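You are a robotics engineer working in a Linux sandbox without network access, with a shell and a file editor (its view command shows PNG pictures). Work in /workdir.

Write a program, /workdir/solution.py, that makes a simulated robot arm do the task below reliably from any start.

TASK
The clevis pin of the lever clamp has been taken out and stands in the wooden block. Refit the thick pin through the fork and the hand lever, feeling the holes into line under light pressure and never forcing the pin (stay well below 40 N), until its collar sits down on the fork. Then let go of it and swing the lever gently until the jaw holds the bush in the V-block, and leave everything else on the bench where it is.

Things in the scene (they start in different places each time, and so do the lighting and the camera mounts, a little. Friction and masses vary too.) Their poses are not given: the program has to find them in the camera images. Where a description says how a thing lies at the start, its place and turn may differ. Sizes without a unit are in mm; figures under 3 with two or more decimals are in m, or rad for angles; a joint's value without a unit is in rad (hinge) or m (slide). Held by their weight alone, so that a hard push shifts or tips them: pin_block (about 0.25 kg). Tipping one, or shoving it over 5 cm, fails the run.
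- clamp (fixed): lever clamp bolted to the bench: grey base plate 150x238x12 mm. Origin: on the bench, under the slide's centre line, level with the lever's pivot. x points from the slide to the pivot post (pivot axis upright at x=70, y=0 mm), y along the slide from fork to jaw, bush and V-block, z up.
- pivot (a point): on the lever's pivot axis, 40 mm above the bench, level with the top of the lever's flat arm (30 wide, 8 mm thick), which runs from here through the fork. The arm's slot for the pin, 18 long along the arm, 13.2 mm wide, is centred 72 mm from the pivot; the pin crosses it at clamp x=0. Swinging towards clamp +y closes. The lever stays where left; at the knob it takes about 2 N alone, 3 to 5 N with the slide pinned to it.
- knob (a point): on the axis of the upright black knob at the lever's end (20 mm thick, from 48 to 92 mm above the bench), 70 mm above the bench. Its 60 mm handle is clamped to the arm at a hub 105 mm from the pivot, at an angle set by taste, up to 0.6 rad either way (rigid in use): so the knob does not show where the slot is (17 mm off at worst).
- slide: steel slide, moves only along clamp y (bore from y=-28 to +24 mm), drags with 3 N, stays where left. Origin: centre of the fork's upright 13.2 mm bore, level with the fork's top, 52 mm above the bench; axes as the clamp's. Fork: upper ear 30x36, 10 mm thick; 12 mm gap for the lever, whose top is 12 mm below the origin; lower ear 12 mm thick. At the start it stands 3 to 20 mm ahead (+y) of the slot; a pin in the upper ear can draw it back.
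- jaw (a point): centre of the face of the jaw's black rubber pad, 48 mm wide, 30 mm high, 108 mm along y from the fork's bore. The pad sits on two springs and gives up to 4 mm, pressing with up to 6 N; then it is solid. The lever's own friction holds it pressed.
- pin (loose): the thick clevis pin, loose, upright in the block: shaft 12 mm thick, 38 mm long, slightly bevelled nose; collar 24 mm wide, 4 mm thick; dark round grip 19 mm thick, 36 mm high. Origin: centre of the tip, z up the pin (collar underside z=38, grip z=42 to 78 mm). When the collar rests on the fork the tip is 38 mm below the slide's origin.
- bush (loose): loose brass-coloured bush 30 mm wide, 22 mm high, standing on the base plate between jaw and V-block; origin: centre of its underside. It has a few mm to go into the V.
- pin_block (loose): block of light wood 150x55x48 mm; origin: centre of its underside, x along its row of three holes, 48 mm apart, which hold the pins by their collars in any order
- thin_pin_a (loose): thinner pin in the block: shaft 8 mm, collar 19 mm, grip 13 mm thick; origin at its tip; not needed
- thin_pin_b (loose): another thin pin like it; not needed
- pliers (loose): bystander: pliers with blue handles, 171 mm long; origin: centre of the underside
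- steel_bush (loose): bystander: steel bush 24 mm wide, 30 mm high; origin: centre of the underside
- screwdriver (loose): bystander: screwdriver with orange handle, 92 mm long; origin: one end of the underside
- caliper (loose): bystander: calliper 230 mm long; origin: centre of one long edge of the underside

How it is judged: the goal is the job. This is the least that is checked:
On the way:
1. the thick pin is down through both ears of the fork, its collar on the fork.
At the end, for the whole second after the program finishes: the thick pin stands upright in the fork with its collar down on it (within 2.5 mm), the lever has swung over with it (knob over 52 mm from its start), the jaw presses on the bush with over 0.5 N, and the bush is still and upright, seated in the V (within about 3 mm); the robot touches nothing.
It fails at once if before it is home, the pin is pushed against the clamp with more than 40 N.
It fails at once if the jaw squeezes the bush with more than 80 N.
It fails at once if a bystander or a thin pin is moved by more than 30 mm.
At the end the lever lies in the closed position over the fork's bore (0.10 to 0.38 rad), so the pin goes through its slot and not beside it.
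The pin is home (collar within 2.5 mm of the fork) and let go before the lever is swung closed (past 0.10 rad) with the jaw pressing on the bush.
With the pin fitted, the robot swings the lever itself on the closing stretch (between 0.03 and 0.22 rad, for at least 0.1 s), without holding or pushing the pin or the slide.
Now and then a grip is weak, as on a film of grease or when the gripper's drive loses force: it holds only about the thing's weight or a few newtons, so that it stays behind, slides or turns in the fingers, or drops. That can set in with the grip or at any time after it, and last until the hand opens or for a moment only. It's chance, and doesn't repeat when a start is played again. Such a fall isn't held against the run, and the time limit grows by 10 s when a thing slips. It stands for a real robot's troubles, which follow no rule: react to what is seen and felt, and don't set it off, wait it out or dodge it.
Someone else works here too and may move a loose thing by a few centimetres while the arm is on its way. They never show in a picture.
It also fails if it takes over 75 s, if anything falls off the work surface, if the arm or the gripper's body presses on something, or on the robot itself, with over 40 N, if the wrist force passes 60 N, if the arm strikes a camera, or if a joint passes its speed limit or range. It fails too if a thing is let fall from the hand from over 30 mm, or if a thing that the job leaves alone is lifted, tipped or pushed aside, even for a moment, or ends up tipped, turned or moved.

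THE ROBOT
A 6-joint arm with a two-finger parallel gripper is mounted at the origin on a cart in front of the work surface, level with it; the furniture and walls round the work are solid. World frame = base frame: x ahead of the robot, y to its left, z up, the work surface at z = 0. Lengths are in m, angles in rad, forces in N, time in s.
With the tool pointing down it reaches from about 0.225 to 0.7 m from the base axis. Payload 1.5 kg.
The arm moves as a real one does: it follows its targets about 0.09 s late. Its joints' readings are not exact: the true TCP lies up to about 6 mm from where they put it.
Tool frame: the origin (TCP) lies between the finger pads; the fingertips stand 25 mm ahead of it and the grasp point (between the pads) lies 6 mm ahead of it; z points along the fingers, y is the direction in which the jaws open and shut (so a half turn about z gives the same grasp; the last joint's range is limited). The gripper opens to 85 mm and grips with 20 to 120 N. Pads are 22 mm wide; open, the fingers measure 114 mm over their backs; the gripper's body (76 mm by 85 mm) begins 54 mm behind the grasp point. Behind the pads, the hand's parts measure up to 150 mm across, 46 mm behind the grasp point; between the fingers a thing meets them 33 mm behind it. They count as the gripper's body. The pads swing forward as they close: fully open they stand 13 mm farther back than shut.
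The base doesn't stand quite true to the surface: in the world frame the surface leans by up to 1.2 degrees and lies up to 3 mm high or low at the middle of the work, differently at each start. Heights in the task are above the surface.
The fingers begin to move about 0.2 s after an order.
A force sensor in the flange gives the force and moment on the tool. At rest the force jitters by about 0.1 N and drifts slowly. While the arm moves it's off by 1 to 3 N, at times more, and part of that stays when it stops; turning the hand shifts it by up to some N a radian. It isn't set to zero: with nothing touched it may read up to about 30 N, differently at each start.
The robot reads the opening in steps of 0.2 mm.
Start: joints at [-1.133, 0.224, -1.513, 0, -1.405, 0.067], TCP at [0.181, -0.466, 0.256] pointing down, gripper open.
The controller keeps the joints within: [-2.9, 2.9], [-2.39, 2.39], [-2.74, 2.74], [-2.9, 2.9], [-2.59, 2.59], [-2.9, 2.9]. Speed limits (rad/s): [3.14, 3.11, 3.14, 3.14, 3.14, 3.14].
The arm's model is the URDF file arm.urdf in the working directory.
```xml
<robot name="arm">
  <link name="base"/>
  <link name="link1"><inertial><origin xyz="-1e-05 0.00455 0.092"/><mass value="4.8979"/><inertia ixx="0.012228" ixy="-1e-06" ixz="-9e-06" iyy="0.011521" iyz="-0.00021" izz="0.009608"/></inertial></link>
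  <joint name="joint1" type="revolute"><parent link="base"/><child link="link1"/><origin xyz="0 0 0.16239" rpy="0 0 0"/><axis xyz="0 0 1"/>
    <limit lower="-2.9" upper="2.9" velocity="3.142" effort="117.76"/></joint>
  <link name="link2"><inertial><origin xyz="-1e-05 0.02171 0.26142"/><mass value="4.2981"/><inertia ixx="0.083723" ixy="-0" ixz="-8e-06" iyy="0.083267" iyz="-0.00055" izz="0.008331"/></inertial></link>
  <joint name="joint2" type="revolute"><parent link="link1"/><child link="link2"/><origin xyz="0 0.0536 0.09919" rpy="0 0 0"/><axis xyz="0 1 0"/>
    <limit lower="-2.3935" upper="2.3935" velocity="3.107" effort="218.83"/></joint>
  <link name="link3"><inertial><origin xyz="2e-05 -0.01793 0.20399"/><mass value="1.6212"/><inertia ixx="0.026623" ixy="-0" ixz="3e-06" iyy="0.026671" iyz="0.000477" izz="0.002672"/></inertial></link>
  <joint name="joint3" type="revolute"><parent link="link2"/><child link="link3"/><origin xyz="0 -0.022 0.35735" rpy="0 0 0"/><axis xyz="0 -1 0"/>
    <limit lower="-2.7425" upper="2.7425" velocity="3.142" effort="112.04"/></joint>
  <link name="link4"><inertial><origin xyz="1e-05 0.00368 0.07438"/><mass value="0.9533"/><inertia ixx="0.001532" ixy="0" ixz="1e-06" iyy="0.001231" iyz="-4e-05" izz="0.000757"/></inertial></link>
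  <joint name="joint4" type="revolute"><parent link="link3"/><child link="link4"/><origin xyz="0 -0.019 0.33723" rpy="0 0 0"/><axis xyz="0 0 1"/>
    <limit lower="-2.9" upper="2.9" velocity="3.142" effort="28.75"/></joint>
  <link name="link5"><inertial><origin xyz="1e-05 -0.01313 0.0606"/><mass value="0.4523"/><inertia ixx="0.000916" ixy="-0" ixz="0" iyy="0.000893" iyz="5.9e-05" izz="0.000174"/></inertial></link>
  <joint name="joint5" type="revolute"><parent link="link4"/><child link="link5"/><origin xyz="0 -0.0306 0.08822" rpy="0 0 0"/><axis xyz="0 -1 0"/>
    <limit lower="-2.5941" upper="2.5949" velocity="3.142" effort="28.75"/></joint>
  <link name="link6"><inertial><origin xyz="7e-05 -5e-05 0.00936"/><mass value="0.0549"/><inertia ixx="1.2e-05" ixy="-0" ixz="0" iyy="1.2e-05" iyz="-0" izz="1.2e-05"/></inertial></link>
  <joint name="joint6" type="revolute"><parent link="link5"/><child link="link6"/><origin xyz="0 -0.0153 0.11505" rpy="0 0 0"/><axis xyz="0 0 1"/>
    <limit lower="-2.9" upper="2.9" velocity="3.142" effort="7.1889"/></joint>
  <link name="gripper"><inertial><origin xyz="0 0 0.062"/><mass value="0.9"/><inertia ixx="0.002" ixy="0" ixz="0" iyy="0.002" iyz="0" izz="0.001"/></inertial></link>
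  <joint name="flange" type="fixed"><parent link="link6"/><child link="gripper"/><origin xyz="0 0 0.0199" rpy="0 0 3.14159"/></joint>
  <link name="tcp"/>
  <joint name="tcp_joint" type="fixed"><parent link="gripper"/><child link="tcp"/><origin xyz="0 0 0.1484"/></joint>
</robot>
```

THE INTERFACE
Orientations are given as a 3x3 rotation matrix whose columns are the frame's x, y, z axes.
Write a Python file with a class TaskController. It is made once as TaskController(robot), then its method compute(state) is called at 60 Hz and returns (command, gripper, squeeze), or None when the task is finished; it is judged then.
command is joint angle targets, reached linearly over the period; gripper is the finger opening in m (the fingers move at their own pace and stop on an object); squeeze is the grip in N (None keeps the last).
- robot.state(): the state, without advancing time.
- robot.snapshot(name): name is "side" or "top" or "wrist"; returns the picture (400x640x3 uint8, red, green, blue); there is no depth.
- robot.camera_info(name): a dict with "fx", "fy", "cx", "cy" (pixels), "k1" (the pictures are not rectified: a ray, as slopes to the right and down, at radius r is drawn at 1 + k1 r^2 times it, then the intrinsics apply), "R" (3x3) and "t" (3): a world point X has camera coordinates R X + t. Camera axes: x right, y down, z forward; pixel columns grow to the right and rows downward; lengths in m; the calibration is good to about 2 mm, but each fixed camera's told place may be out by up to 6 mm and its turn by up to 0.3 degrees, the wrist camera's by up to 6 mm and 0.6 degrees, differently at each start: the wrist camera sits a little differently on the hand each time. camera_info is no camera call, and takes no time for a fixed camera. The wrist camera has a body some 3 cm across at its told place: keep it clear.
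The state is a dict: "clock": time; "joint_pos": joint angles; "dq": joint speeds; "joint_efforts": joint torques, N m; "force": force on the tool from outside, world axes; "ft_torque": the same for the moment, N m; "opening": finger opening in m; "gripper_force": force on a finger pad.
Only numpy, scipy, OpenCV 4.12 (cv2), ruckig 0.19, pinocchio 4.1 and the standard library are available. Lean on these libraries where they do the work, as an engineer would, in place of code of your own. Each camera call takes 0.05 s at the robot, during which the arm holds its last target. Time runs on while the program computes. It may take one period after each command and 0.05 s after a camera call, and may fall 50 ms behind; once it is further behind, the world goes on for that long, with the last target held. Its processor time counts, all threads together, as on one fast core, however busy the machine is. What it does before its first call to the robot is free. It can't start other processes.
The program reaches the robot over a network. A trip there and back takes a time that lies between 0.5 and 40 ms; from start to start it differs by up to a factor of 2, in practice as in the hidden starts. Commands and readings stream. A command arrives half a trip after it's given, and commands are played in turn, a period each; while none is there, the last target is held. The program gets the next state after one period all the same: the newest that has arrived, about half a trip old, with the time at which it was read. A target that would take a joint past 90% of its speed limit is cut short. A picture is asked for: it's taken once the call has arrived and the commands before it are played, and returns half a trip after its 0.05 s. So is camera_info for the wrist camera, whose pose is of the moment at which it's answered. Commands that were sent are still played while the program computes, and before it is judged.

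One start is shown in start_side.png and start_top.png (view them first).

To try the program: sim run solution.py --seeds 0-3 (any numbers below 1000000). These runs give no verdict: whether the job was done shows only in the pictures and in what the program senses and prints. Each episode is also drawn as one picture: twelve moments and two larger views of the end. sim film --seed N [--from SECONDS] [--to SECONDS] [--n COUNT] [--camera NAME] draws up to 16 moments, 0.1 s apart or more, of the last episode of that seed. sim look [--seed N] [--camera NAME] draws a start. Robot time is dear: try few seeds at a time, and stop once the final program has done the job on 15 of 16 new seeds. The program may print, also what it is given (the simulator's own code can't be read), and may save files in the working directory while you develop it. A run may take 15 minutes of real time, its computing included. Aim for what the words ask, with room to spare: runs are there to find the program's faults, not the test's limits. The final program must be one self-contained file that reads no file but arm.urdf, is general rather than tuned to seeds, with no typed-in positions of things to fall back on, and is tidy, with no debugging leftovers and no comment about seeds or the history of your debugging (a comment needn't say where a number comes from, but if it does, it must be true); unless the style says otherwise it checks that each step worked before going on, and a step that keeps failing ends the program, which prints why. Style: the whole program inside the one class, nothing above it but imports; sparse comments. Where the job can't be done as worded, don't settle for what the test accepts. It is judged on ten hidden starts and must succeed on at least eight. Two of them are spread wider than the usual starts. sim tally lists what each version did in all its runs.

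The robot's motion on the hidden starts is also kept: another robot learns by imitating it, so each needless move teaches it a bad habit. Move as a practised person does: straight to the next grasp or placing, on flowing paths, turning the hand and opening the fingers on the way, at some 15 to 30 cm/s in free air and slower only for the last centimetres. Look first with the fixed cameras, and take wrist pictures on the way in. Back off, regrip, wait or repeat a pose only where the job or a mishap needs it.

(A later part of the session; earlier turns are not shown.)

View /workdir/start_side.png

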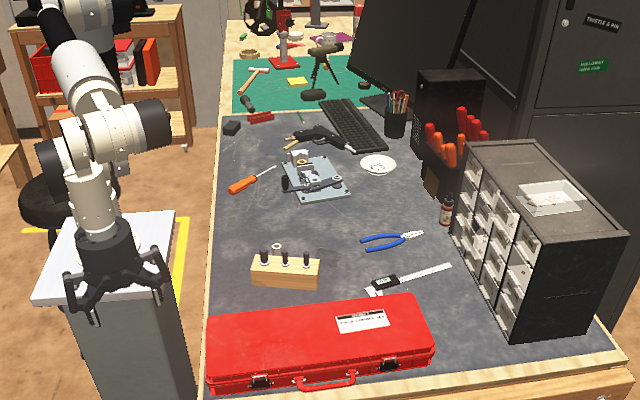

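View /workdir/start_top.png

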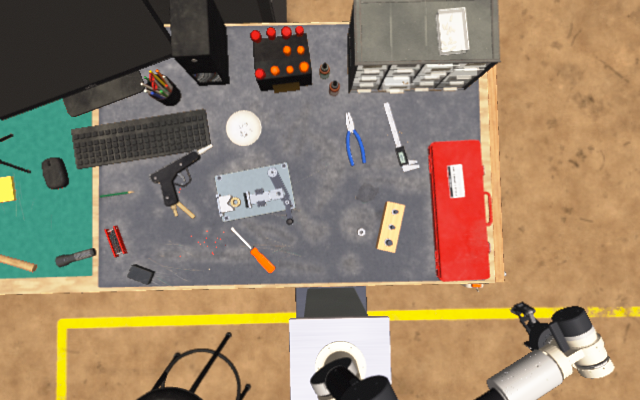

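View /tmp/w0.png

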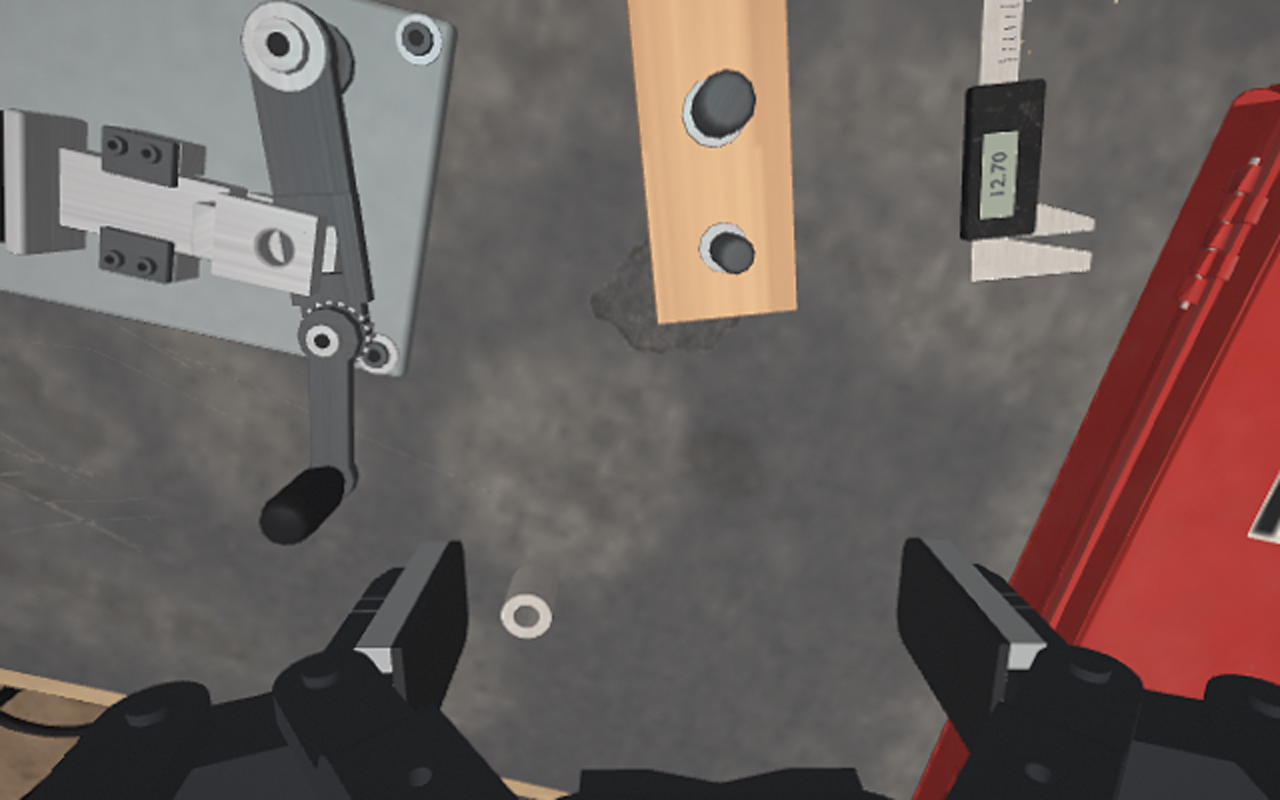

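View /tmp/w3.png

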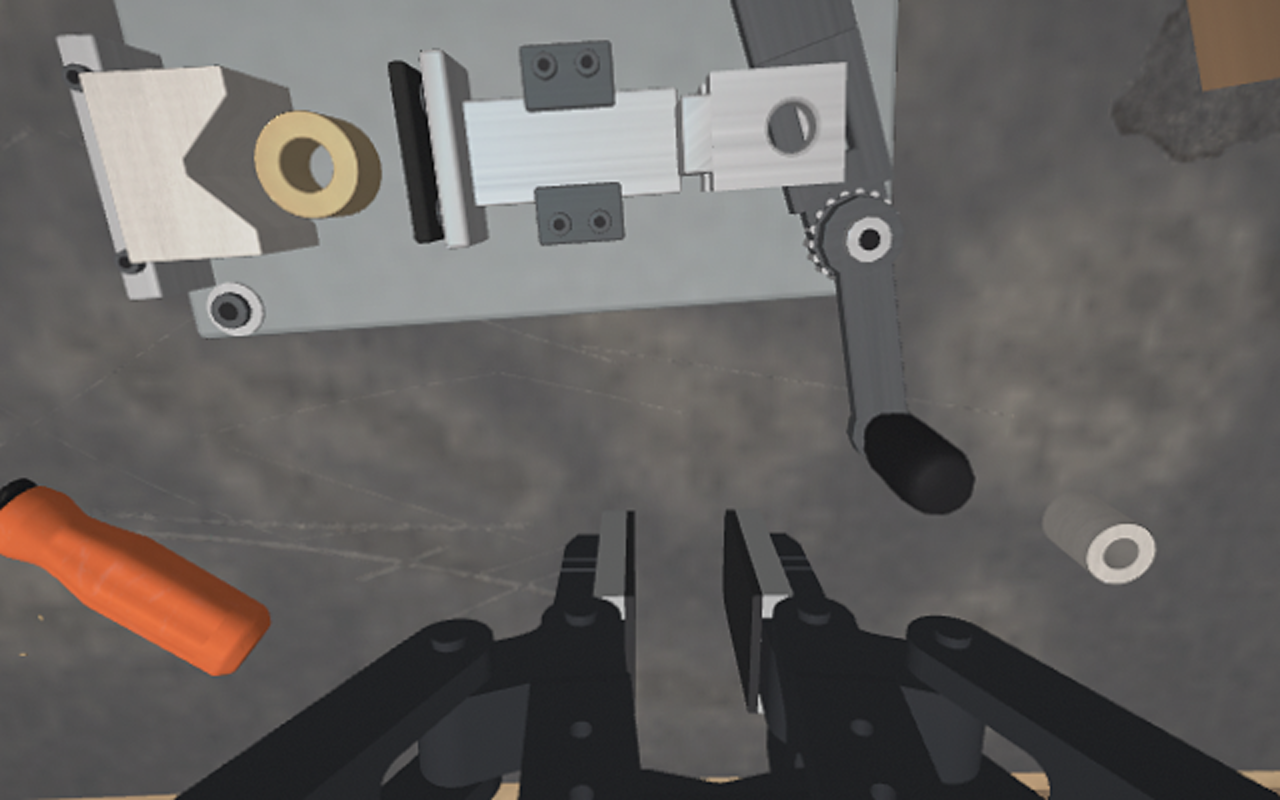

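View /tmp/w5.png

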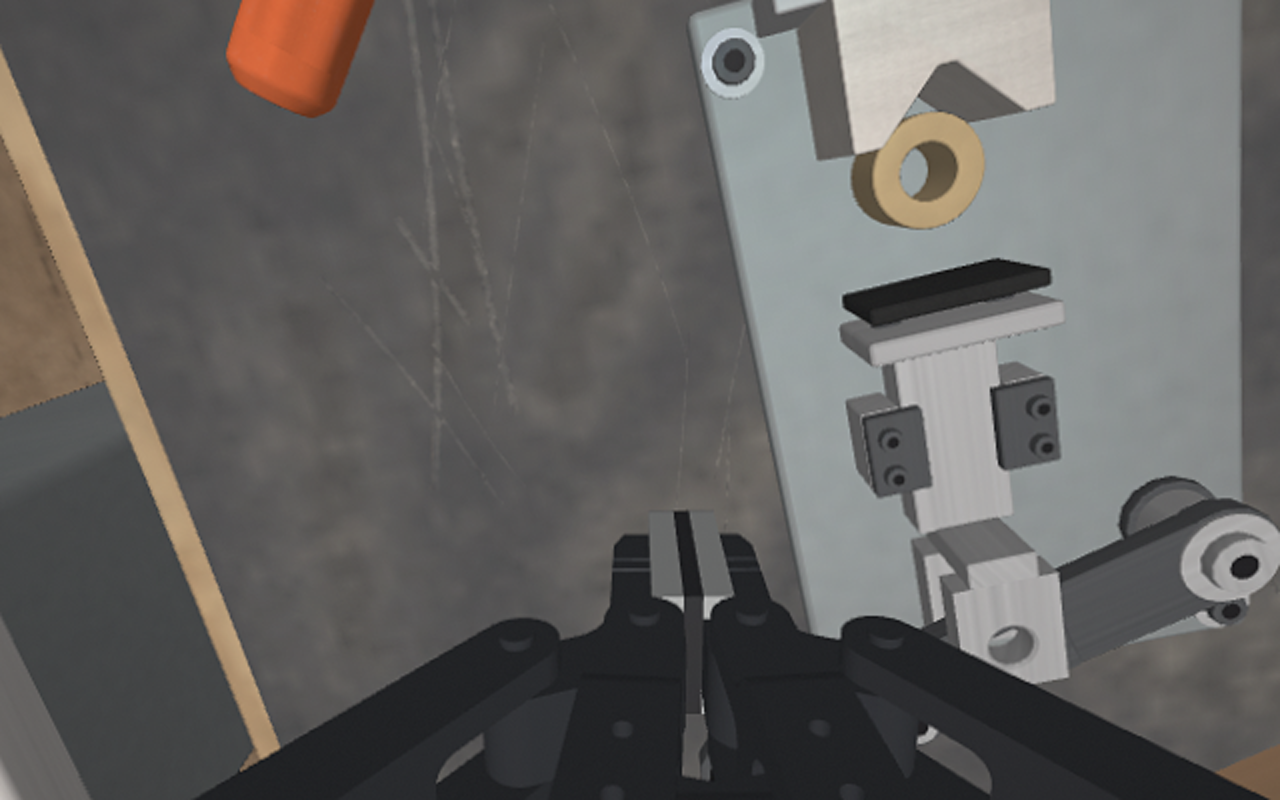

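```bash
cd /workdir; cat > dev/ba.py <<'E'
import numpy as np,pickle,cv2
from scipy.optimize import least_squares
from scipy.spatial.transform import Rotation as Ro
np.set_printoptions(precision=2,suppress=True)
S,L=pickle.load(open('data/p1.pkl','rb')); W=S[2:9]
O={'bore':{0:(274,247),1:(129,269),3:(792,126),4:(830,108),5:(1010,645),6:(278,314)},
'hub':{0:(322,341),1:(202,398),3:(870,239),4:(924,249),6:(414,272)},
'piv':{0:(278,44),5:(1245,566),6:(6,261)},
'pivwash':{0:(284,46),5:(1233,557)},
'f--':{0:(309,295),1:(181,336),3:(845,181),4:(893,177),6:(347,279)},
'f+-':{0:(319,217),1:(187,227),3:(847,63),4:(898,27),6:(227,244),5:(1068,677)},
'f-+':{0:(213,277),1:(42,306),3:(713,191),4:(731,189),6:(323,408),5:(954,594)},
'f++':{0:(216,199),1:(42,194),3:(709,72),4:(725,41),6:(207,378),5:(1058,571)},
'g+a':{0:(150,154),3:(586,62),4:(573,28),5:(1047,447),6:(190,464)},
'g+b':{0:(114,146),3:(543,65),4:(520,33),5:(1043,409),6:(183,501)},
'g-a':{0:(145,267),3:(600,221),4:(591,227),5:(899,479),6:(339,503)},
'g-b':{0:(112,260),3:(559,224),4:(540,230),5:(893,442),6:(330,540)},
'G-o-':{3:(624,239),4:(621,248),5:(878,497),6:(371,477),0:(168,283)},
'G-o+':{3:(540,245),4:(518,255),5:(862,416),6:(353,557),0:(99,269)},
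'G-i-':{3:(621,182),4:(616,178),5:(931,486),6:(315,465)},
'G+o-':{3:(611,41),4:(604,3),5:(1061,458),6:(183,432),0:(173,139)},
'G+i+':{3:(526,111),4:(498,91),5:(992,388),6:(230,525)},
'b--':{0:(374,355),1:(291,408),6:(494,243)},
'b+-':{0:(416,37),5:(1230,611),6:(35,99)},
'b-+':{3:(228,311),4:(147,333),5:(734,60)},
'P--':{0:(402,376),1:(331,433),6:(537,215)},
'P+-':{0:(456,24),6:(24,53)},
'P-+':{3:(199,337),4:(115,363),5:(690,16)},
'bush':{3:(306,164),4:(229,155),5:(928,170),6:(226,708)},
'V':{3:(184,162),4:(66,152),5:(948,62)},
'V+':{3:(220,66),4:(107,31),5:(1055,102)},
'V-':{3:(261,255),4:(167,268),5:(854,154)},
'knob':{0:(285,520),1:(136,658),3:(942,486),4:(1022,559),6:(650,330)},
'bar-':{3:(477,205),4:(441,207),5:(895,366),6:(307,590)},
'bar+':{3:(464,101),4:(423,80),5:(996,342),6:(214,567)},
}
N=list(O)
def proj(c,X):
    x=X[:2]/X[2]; x=x*(1+c['k1']*x@x); return x*[c['fx'],c['fy']]+[c['cx'],c['cy']]
def se(v):
    T=np.eye(4);T[:3,:3]=Ro.from_rotvec(v[:3]).as_matrix();T[:3,3]=v[3:];return T
def cam(i,x):
    c=W[i]['cam'];T=np.eye(4);T[:3,:3]=c['R'];T[:3,3]=c['t'];return se(x[6+6*i:12+6*i])@se(x[:6])@T
def res(x):
    C=[cam(i,x) for i in range(7)];P=x[48:].reshape(-1,3);r=[]
    for n,p in zip(N,P):
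        for i,uv in O[n].items(): r+=list((proj(W[i]['cam'],C[i][:3,:3]@p+C[i][:3,3])-(np.array(uv)/2-.25))/.5)
    return np.r_[r,x[:6]/([.006]*3+[.003]*3),x[6:48]/(([.002]*3+[.0005]*3)*7)]
s=least_squares(res,np.r_[np.zeros(48),[.52,.1,.04]*len(N)],loss='soft_l1',x_scale='jac');x=s.x
print('rms',np.sqrt(np.mean(s.fun**2)),x[:6]*1e3,x[6:48].reshape(-1,6)*1e3)
P=dict(zip(N,x[48:].reshape(-1,3)*1e3))
y=P['bar-']+P['bar+']+P['V']-P['bore']*3
A=np.array([P[k]-P['b--'] for k in('b+-','b-+')]);z=np.cross(*A);z/=np.linalg.norm(z);print('z',z*100)
y=P['b-+']-P['b--'];y/=np.linalg.norm(y);R=np.c_[np.cross(y,z),y,z]
o=P['bore']-R@[0,(R.T@(P['bore']-P['piv']))[1],52];print(o,np.arctan2(R[1,0],R[0,0]))
for n in N: print(n,R.T@(P[n]-o))
T=np.eye(4);T[:3,:3]=R;T[:3,3]=o/1e3
pickle.dump([cam(i,x)@T for i in range(7)],open('data/ba.pkl','wb'))
print([w['st']['opening'] for w in W])
E
python3 dev/ba.py; python3 -c "
import pickle,numpy as np
np.set_printoptions(precision=4,suppress=True,linewidth=200)
S,L=pickle.load(open('data/p1.pkl','rb'))
for st,q in L[::12]: print(round(st['clock'],3),st['force'].round(2),st['ft_torque'].round(3),st['opening'],(st['joint_pos']-q))
"
```

```text
rms 1.5407210044756006 [ -3.83  -1.74 -13.67   2.12   2.95   0.61] [[ 0.31  1.91  0.86  0.13 -0.29  0.72]
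 [-1.57  2.34  0.35  0.11  0.16  0.58]
 [ 0.   -0.   -0.    0.   -0.    0.  ]
 [-0.04 -0.69  0.19 -0.25  0.11 -0.53]
 [-0.68 -1.1   0.46 -0.05  0.31 -0.4 ]
 [ 0.44 -0.08 -0.54  0.12 -0.16  0.18]
 [ 0.9  -1.93 -5.33 -0.03 -0.05 -0.31]]
z [-1.48 -1.6  99.98]
[531.13  63.99   4.82] 0.05301042559536633
bore [-0.   -7.76 52.  ]
hub [-31.41 -29.28  53.6 ]
piv [70.11  0.   46.05]
pivwash [70.59 -0.1  41.07]
f-- [-15.2  -22.13  52.43]
f+- [ 14.76 -22.06  52.32]
f-+ [-15.4   13.94  52.36]
f++ [14.59 14.32 52.14]
g+a [21.53 46.77 38.69]
g+b [21.28 58.82 38.98]
g-a [-21.82  46.57  38.97]
g-b [-21.85  58.86  39.35]
G-o- [-27.73  39.69  33.69]
G-o+ [-27.96  66.19  33.54]
G-i- [-11.01  39.55  33.5 ]
G+o- [27.17 39.73 34.42]
G+i+ [10.35 66.15 32.82]
b-- [-43.73 -38.82  16.92]
b+- [ 87.54 -38.75  16.92]
b-+ [-43.73 172.98  16.92]
P-- [-53.14 -50.19   8.99]
P+- [ 96.86 -49.92   9.3 ]
P-+ [-52.68 187.73  11.35]
bush [ -0.13 131.87  32.99]
V [  0.83 156.19  51.73]
V+ [ 23.55 141.19  51.85]
V- [-24.39 141.18  52.44]
knob [-90.88 -37.37  89.82]
bar- [-15.14  83.66  30.97]
bar+ [14.07 83.61 30.94]
[0.084994, 0.044954, 0.044954, 0.018928, 0.018928, 0.0, 0.03003]
0.0 [  9.57  18.64 -31.24] [ 0.599 -0.035  0.164] 0.085358 [0. 0. 0. 0. 0. 0.]
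0.325 [  9.1   18.57 -31.07] [ 0.594 -0.01   0.153] 0.085358 [-0.0085 -0.0009 -0.0003 -0.     -0.0005  0.0042]
0.525 [  8.07  18.48 -32.66] [0.571 0.03  0.158] 0.084994 [-0.0325 -0.0058 -0.0022 -0.     -0.0037  0.0146]
0.725 [  5.68  16.77 -31.32] [0.522 0.056 0.139] 0.084994 [-0.0589 -0.0108 -0.0063 -0.     -0.0066  0.0278]
0.925 [  5.01  17.34 -32.79] [0.47  0.095 0.13 ] 0.084994 [-0.0815 -0.0129 -0.0075  0.     -0.008   0.0388]
1.125 [  3.13  18.34 -31.26] [0.362 0.086 0.1  ] 0.084994 [-0.0922 -0.0139 -0.0078  0.     -0.0086  0.0444]
1.325 [ -0.26  16.33 -31.82] [0.28  0.094 0.077] 0.084994 [-0.0884 -0.0135 -0.0077  0.0001 -0.0084  0.0431]
1.525 [ -1.22  15.62 -30.76] [0.223 0.072 0.05 ] 0.084994 [-0.0709 -0.0118 -0.0071  0.0001 -0.0074  0.0353]
1.725 [ -0.6   14.19 -31.78] [0.184 0.067 0.013] 0.084994 [-0.0444 -0.0091 -0.0061  0.0001 -0.0059  0.023 ]
1.925 [ -0.74  12.49 -31.36] [0.136 0.054 0.001] 0.084994 [-0.0168 -0.0062 -0.005   0.0001 -0.0041  0.0098]
2.125 [ -2.57  11.44 -31.5 ] [0.089 0.053 0.017] 0.084994 [-0.0011 -0.002  -0.0017  0.0001 -0.0013  0.0011]
2.325 [ -2.36  11.22 -31.49] [0.087 0.037 0.005] 0.084994 [-0.0003 -0.0006 -0.0006  0.0001 -0.0005  0.    ]
2.6 [ -2.41  11.27 -31.39] [0.105 0.05  0.012] 0.084994 [-0.0003 -0.0005  0.0004  0.0001 -0.001   0.    ]
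2.8 [ -1.48  11.3  -30.72] [0.081 0.061 0.011] 0.079352 [-0.0003 -0.0103  0.0214  0.0001 -0.0233  0.    ]
3.0 [ -2.73   9.71 -30.45] [0.087 0.064 0.011] 0.051142 [-0.0003 -0.0158  0.0283  0.0001 -0.0385  0.    ]
3.2 [ -2.38  10.84 -31.57] [0.095 0.059 0.023] 0.044954 [-0.0004 -0.007   0.0161  0.0001 -0.0206  0.    ]
3.4 [ -2.3   11.23 -31.1 ] [0.085 0.067 0.009] 0.044954 [-0.0003  0.0007  0.0019  0.0001 -0.0008  0.    ]
3.6 [ -2.4   11.48 -30.96] [0.089 0.046 0.01 ] 0.044954 [-0.0003  0.0007  0.0017  0.0001  0.0001  0.    ]
3.883 [ -1.96  11.16 -31.1 ] [0.086 0.049 0.022] 0.044954 [-0.0027  0.0024  0.0007  0.0001  0.0012 -0.0048]
4.083 [ -1.36   9.61 -31.81] [ 0.028  0.004 -0.002] 0.044954 [-0.0219  0.0179  0.0039  0.0001  0.0142 -0.0346]
4.283 [ -1.68  10.88 -31.59] [0.07  0.051 0.005] 0.044954 [-0.0449  0.03    0.0083  0.0001  0.0229 -0.0708]
4.483 [ -1.55  12.75 -32.52] [0.124 0.056 0.024] 0.044954 [-0.0581  0.0375  0.0108  0.0001  0.0281 -0.0929]
4.683 [ -1.87  10.44 -30.56] [0.156 0.062 0.014] 0.044954 [-0.0551  0.0355  0.0105  0.0001  0.0273 -0.0903]
4.883 [ -0.5   12.79 -30.55] [0.211 0.107 0.037] 0.044954 [-0.0373  0.025   0.0073  0.0001  0.0209 -0.0642]
5.083 [ -1.08  14.01 -32.23] [0.24  0.125 0.049] 0.044954 [-0.0133  0.0109  0.0028  0.0001  0.0119 -0.0271]
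5.283 [ -0.5   13.82 -31.61] [0.216 0.11  0.032] 0.044954 [ 0.0003  0.0018  0.0001  0.0001  0.0033 -0.0024]
5.483 [ -0.59  13.95 -31.58] [0.221 0.084 0.032] 0.044954 [ 0.0004  0.0011  0.      0.0001  0.0012 -0.0002]
5.767 [ -0.52  13.93 -31.78] [0.206 0.088 0.031] 0.044954 [ 0.0012 -0.0003  0.0014  0.0001 -0.0015  0.0007]
5.967 [ -0.21  14.27 -29.85] [0.246 0.122 0.035] 0.034216 [ 0.0123 -0.009   0.0161  0.0001 -0.0273  0.0099]
6.167 [ -1.52  13.88 -30.04] [0.219 0.11  0.025] 0.018928 [ 0.0173 -0.0154  0.0276  0.0001 -0.0401  0.0155]
6.367 [ -1.33  13.63 -31.45] [0.21 0.09 0.05] 0.018928 [ 0.0146 -0.013   0.0229  0.0001 -0.0355  0.0138]
6.567 [ -1.74  13.27 -31.83] [0.198 0.121 0.04 ] 0.018928 [ 0.0054 -0.0059  0.0066  0.0001 -0.0131  0.0052]
6.767 [ -0.94  14.32 -31.17] [0.233 0.122 0.056] 0.018928 [ 0.0005 -0.0011 -0.      0.0001 -0.0009  0.0004]
6.967 [ -1.26  14.4  -31.11] [0.227 0.108 0.058] 0.018928 [ 0.0004 -0.0006 -0.      0.0001 -0.0003  0.0001]
7.242 [ -0.92  14.65 -31.27] [0.217 0.113 0.036] 0.018928 [ 0.0004 -0.0045  0.0038  0.0001 -0.0074  0.    ]
7.442 [ -1.33  14.97 -31.1 ] [0.209 0.107 0.044] 0.018928 [-0.     -0.0141  0.0106  0.0001 -0.023   0.    ]
7.642 [ -1.05  13.98 -31.56] [0.221 0.103 0.039] 0.018928 [-0.0004 -0.0074  0.0058  0.0001 -0.0148  0.    ]
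7.842 [ -0.68  14.23 -31.08] [0.204 0.098 0.042] 0.018928 [-0.0004  0.0009 -0.0002  0.0001 -0.0005  0.    ]
8.042 [ -0.88  14.33 -30.96] [0.204 0.097 0.019] 0.018928 [-0.0004  0.0009 -0.0002  0.0001  0.0001  0.    ]
8.325 [ -0.74  13.76 -30.84] [0.224 0.073 0.042] 0.018928 [-0.0009  0.0009 -0.0005  0.0001  0.0004  0.0071]
8.525 [ -1.32  14.27 -31.32] [0.189 0.105 0.037] 0.0032760000000000003 [-0.0068  0.0012 -0.004   0.0001  0.0041  0.0555]
8.725 [ -0.65  12.   -30.7 ] [0.132 0.057 0.019] 0.0 [-0.0134  0.0018 -0.012   0.0001  0.0128  0.1163]
8.925 [ -3.32   8.68 -30.64] [ 0.014  0.016 -0.009] 0.0 [-0.0158  0.0026 -0.0137  0.0001  0.0141  0.1533]
9.125 [ -1.64   5.43 -30.47] [-0.036 -0.121 -0.017] 0.0 [-0.0153  0.0034 -0.0134  0.0001  0.0139  0.149 ]
9.325 [ -0.08   3.17 -31.48] [-0.055 -0.236 -0.007] 0.0 [-0.0123  0.0041 -0.0116  0.0001  0.0121  0.1053]
9.525 [  0.53   1.75 -31.75] [-0.071 -0.296 -0.008] 0.0 [-0.0081  0.0044 -0.0092  0.0001  0.0096  0.0433]
9.725 [  0.67   0.87 -31.96] [-0.112 -0.324 -0.018] 0.0 [-0.0047  0.0044 -0.0061  0.0001  0.0054  0.0032]
9.925 [  1.08   1.17 -31.5 ] [-0.084 -0.341 -0.014] 0.0 [-0.0017  0.0016 -0.002   0.0001  0.0022 -0.0001]
10.208 [  0.84   1.24 -31.59] [-0.086 -0.314 -0.002] 0.0 [-0.      0.0003 -0.0004  0.0001  0.0006 -0.0022]
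10.408 [  0.25   1.57 -31.42] [-0.075 -0.317 -0.028] 0.010920000000000001 [ 0.0027  0.0013  0.0018  0.0001  0.     -0.0321]
10.608 [  0.22   1.46 -31.84] [-0.059 -0.266 -0.007] 0.03003 [ 0.0106  0.0033  0.0081  0.0001 -0.0009 -0.0831]
10.808 [ -1.77   3.05 -31.29] [-0.055 -0.179 -0.025] 0.03003 [ 0.0148  0.0053  0.0148  0.0001 -0.0025 -0.1376]
11.008 [ -2.06   7.08 -31.26] [ 0.003 -0.06  -0.022] 0.03003 [ 0.0172  0.0069  0.0163  0.0001 -0.0048 -0.1802]
11.208 [ -2.74  13.08 -32.33] [0.128 0.057 0.013] 0.03003 [ 0.0183  0.0076  0.0172  0.0001 -0.0074 -0.2012]
11.408 [  0.45  13.73 -33.08] [0.271 0.113 0.047] 0.03003 [ 0.0179  0.0073  0.0169  0.0001 -0.0098 -0.1965]
11.608 [  2.25  17.34 -31.26] [0.43  0.109 0.118] 0.03003 [ 0.0161  0.0061  0.0155  0.0001 -0.009  -0.1668]
11.808 [  5.55  18.54 -31.01] [0.543 0.063 0.12 ] 0.03003 [ 0.0132  0.0042  0.0134  0.0001 -0.0087 -0.1186]
12.008 [  8.21  18.47 -32.28] [0.604 0.008 0.163] 0.03003 [ 0.01    0.002   0.0109  0.0001 -0.0083 -0.0632]
12.208 [  9.22  18.8  -31.01] [ 0.659 -0.035  0.155] 0.03003 [ 0.0073  0.0003  0.0089  0.0001 -0.0077 -0.0175]
12.408 [  8.98  19.3  -31.48] [ 0.65  -0.025  0.165] 0.03003 [ 0.0032 -0.0001  0.0033  0.0001 -0.0031 -0.0009]
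12.608 [  9.66  19.25 -31.21] [ 0.641 -0.063  0.177] 0.03003 [ 0.0008 -0.0001  0.0012  0.0001 -0.0013 -0.0002]
```

```bash
cd /workdir; mkdir -p data/top; for s in $(seq 0 47); do p=$(sim look --seed $s --camera top | awk '{print $2}'); mv $p data/top/$s.png; done; python3 -c "
import cv2,numpy as np
im=[cv2.imread(f'data/top/{i}.png')[90:300,190:450] for i in range(48)]
cv2.imwrite('/tmp/a.png',np.vstack([np.hstack(im[i:i+6]) for i in range(0,48,6)]))
"
```

View /tmp/a.png

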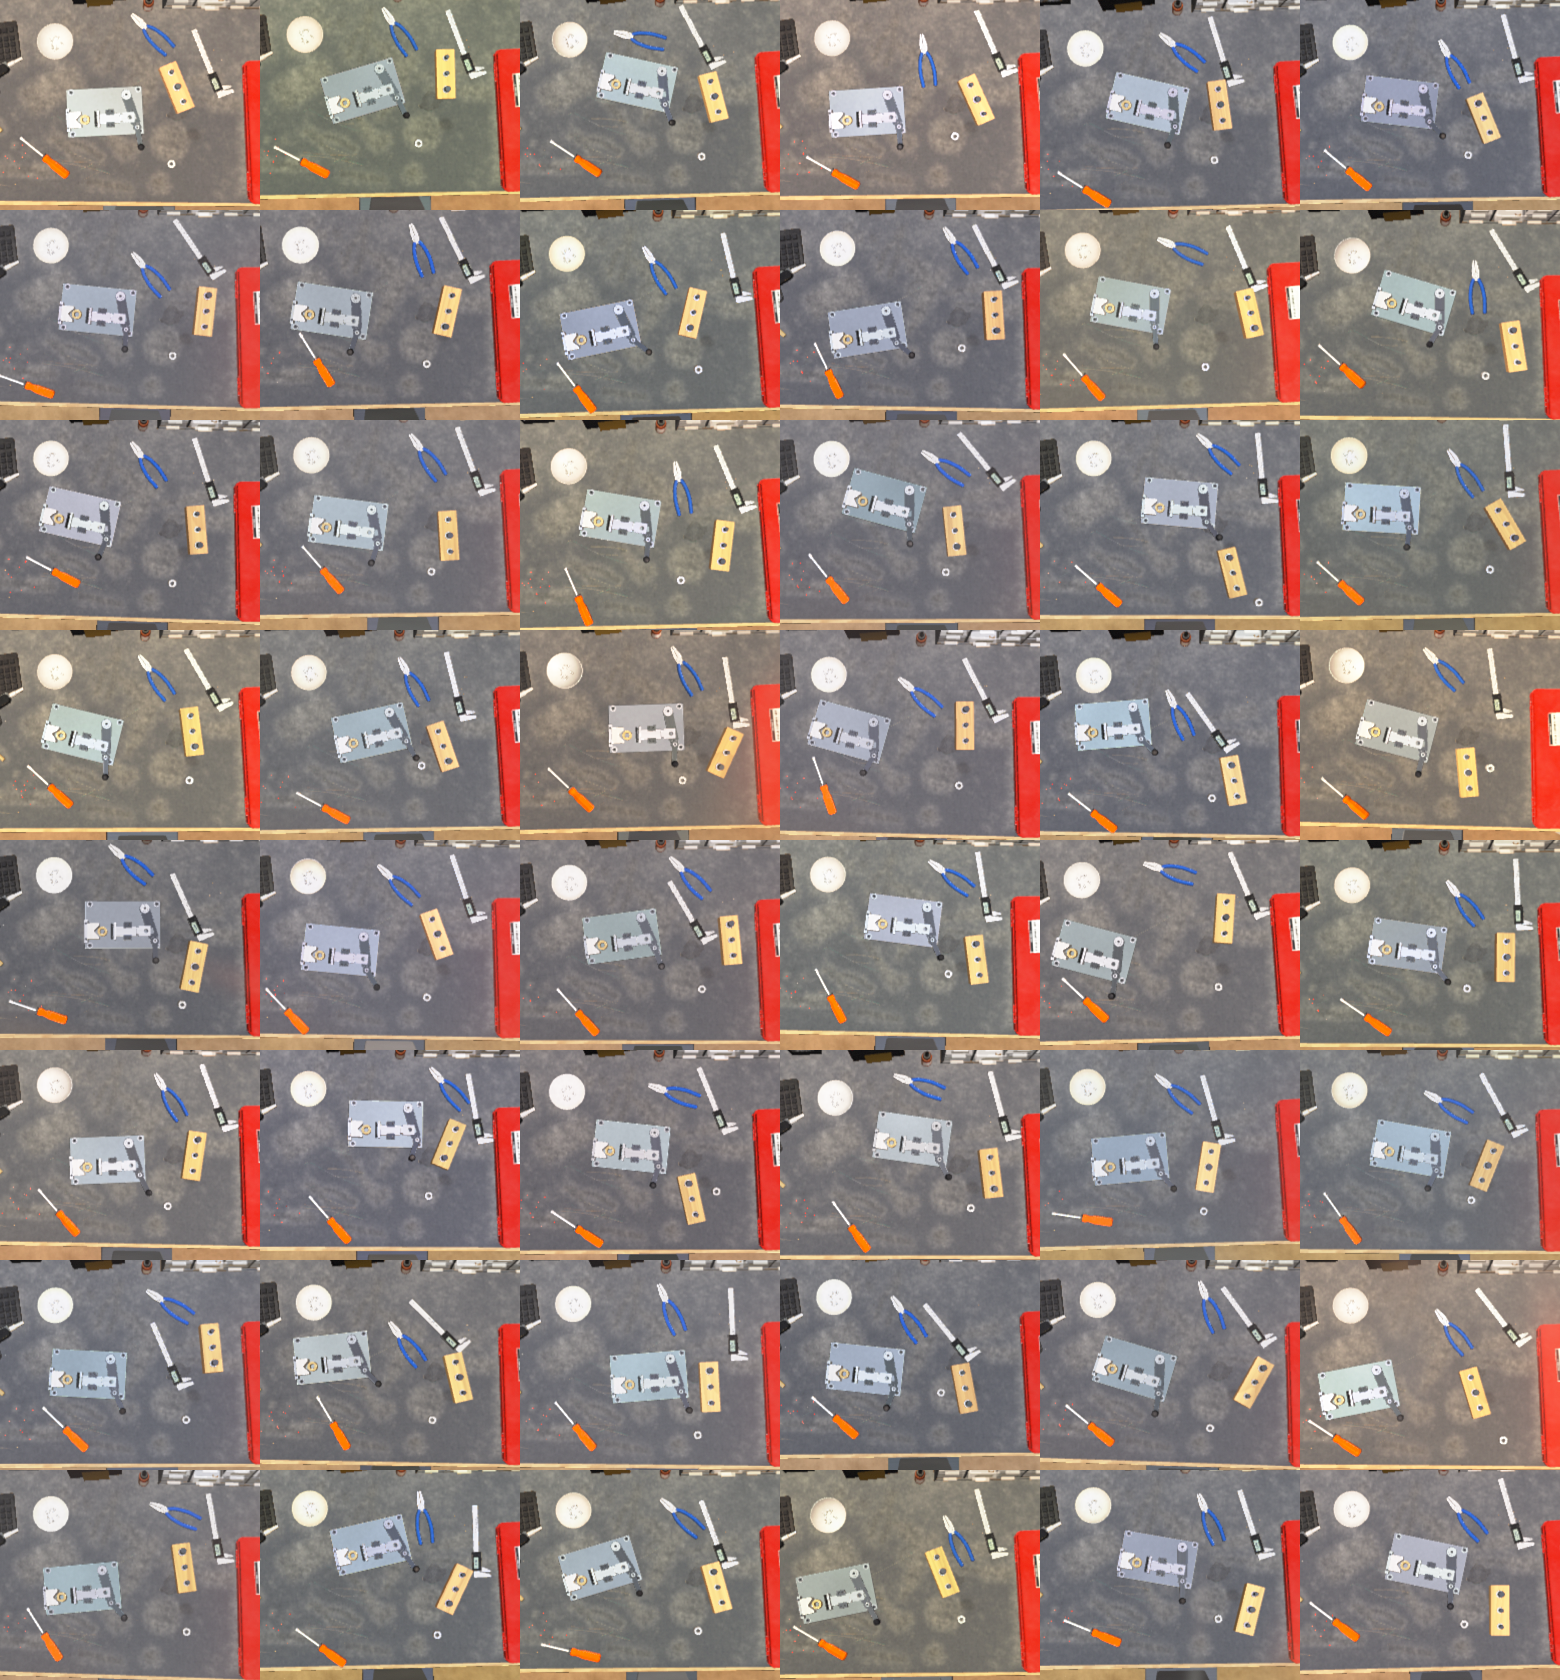

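```bash
cd /workdir; cat > dev/z.py <<'E'
import numpy as np,pickle,cv2
S,L=pickle.load(open('data/p1.pkl','rb')); W=S[2:9]; C=pickle.load(open('data/ba.pkl','rb'))
def proj(c,T,X):
    X=X@T[:3,:3].T+T[:3,3];x=X[...,:2]/X[...,2:]; x=x*(1+c['k1']*(x*x).sum(-1,keepdims=True)); return (x*[c['fx'],c['fy']]+[c['cx'],c['cy']]).astype('f4')
out=[]
for i in (1,4):
    c=W[i]['cam'];T=np.eye(4);T[:3,:3]=c['R'];T[:3,3]=c['t']
    D=np.eye(4);D[:3,:3]=cv2.Rodrigues(np.array([-3.83,-1.74,-13.67])*1e-3)[0];D[:3,3]=[.00212,.00295,.00061]
    z,y=np.mgrid[35:-25:-.125,-40:40:.125];X=np.stack([0*y+11,y,z],-1)*1e-3
    im=cv2.remap(W[i]['im'],proj(c,D@T@W[i]['T'],X),None,cv2.INTER_CUBIC)
    im=np.clip(im*1.5,0,255).astype('u1');im[::40,::4]=(255,0,0);im[::4,::40]=(255,0,0);out.append(im)
a=np.hstack(out);out=[]
for i,h in ((6,40),(4,52)):
    x,y=np.mgrid[90:-40:-.125,30:-50:-.125];X=np.stack([x,y,0*x+h],-1)*1e-3
    im=cv2.remap(W[i]['im'],proj(W[i]['cam'],C[i],X),None,cv2.INTER_CUBIC);im[::80,::4]=(255,0,0);im[::4,::80]=(255,0,0);out.append(im)
cv2.imwrite('/tmp/a.png',np.vstack([a,np.hstack(out)])[:,:,::-1])
E
python3 dev/z.py
```

View /tmp/a.png

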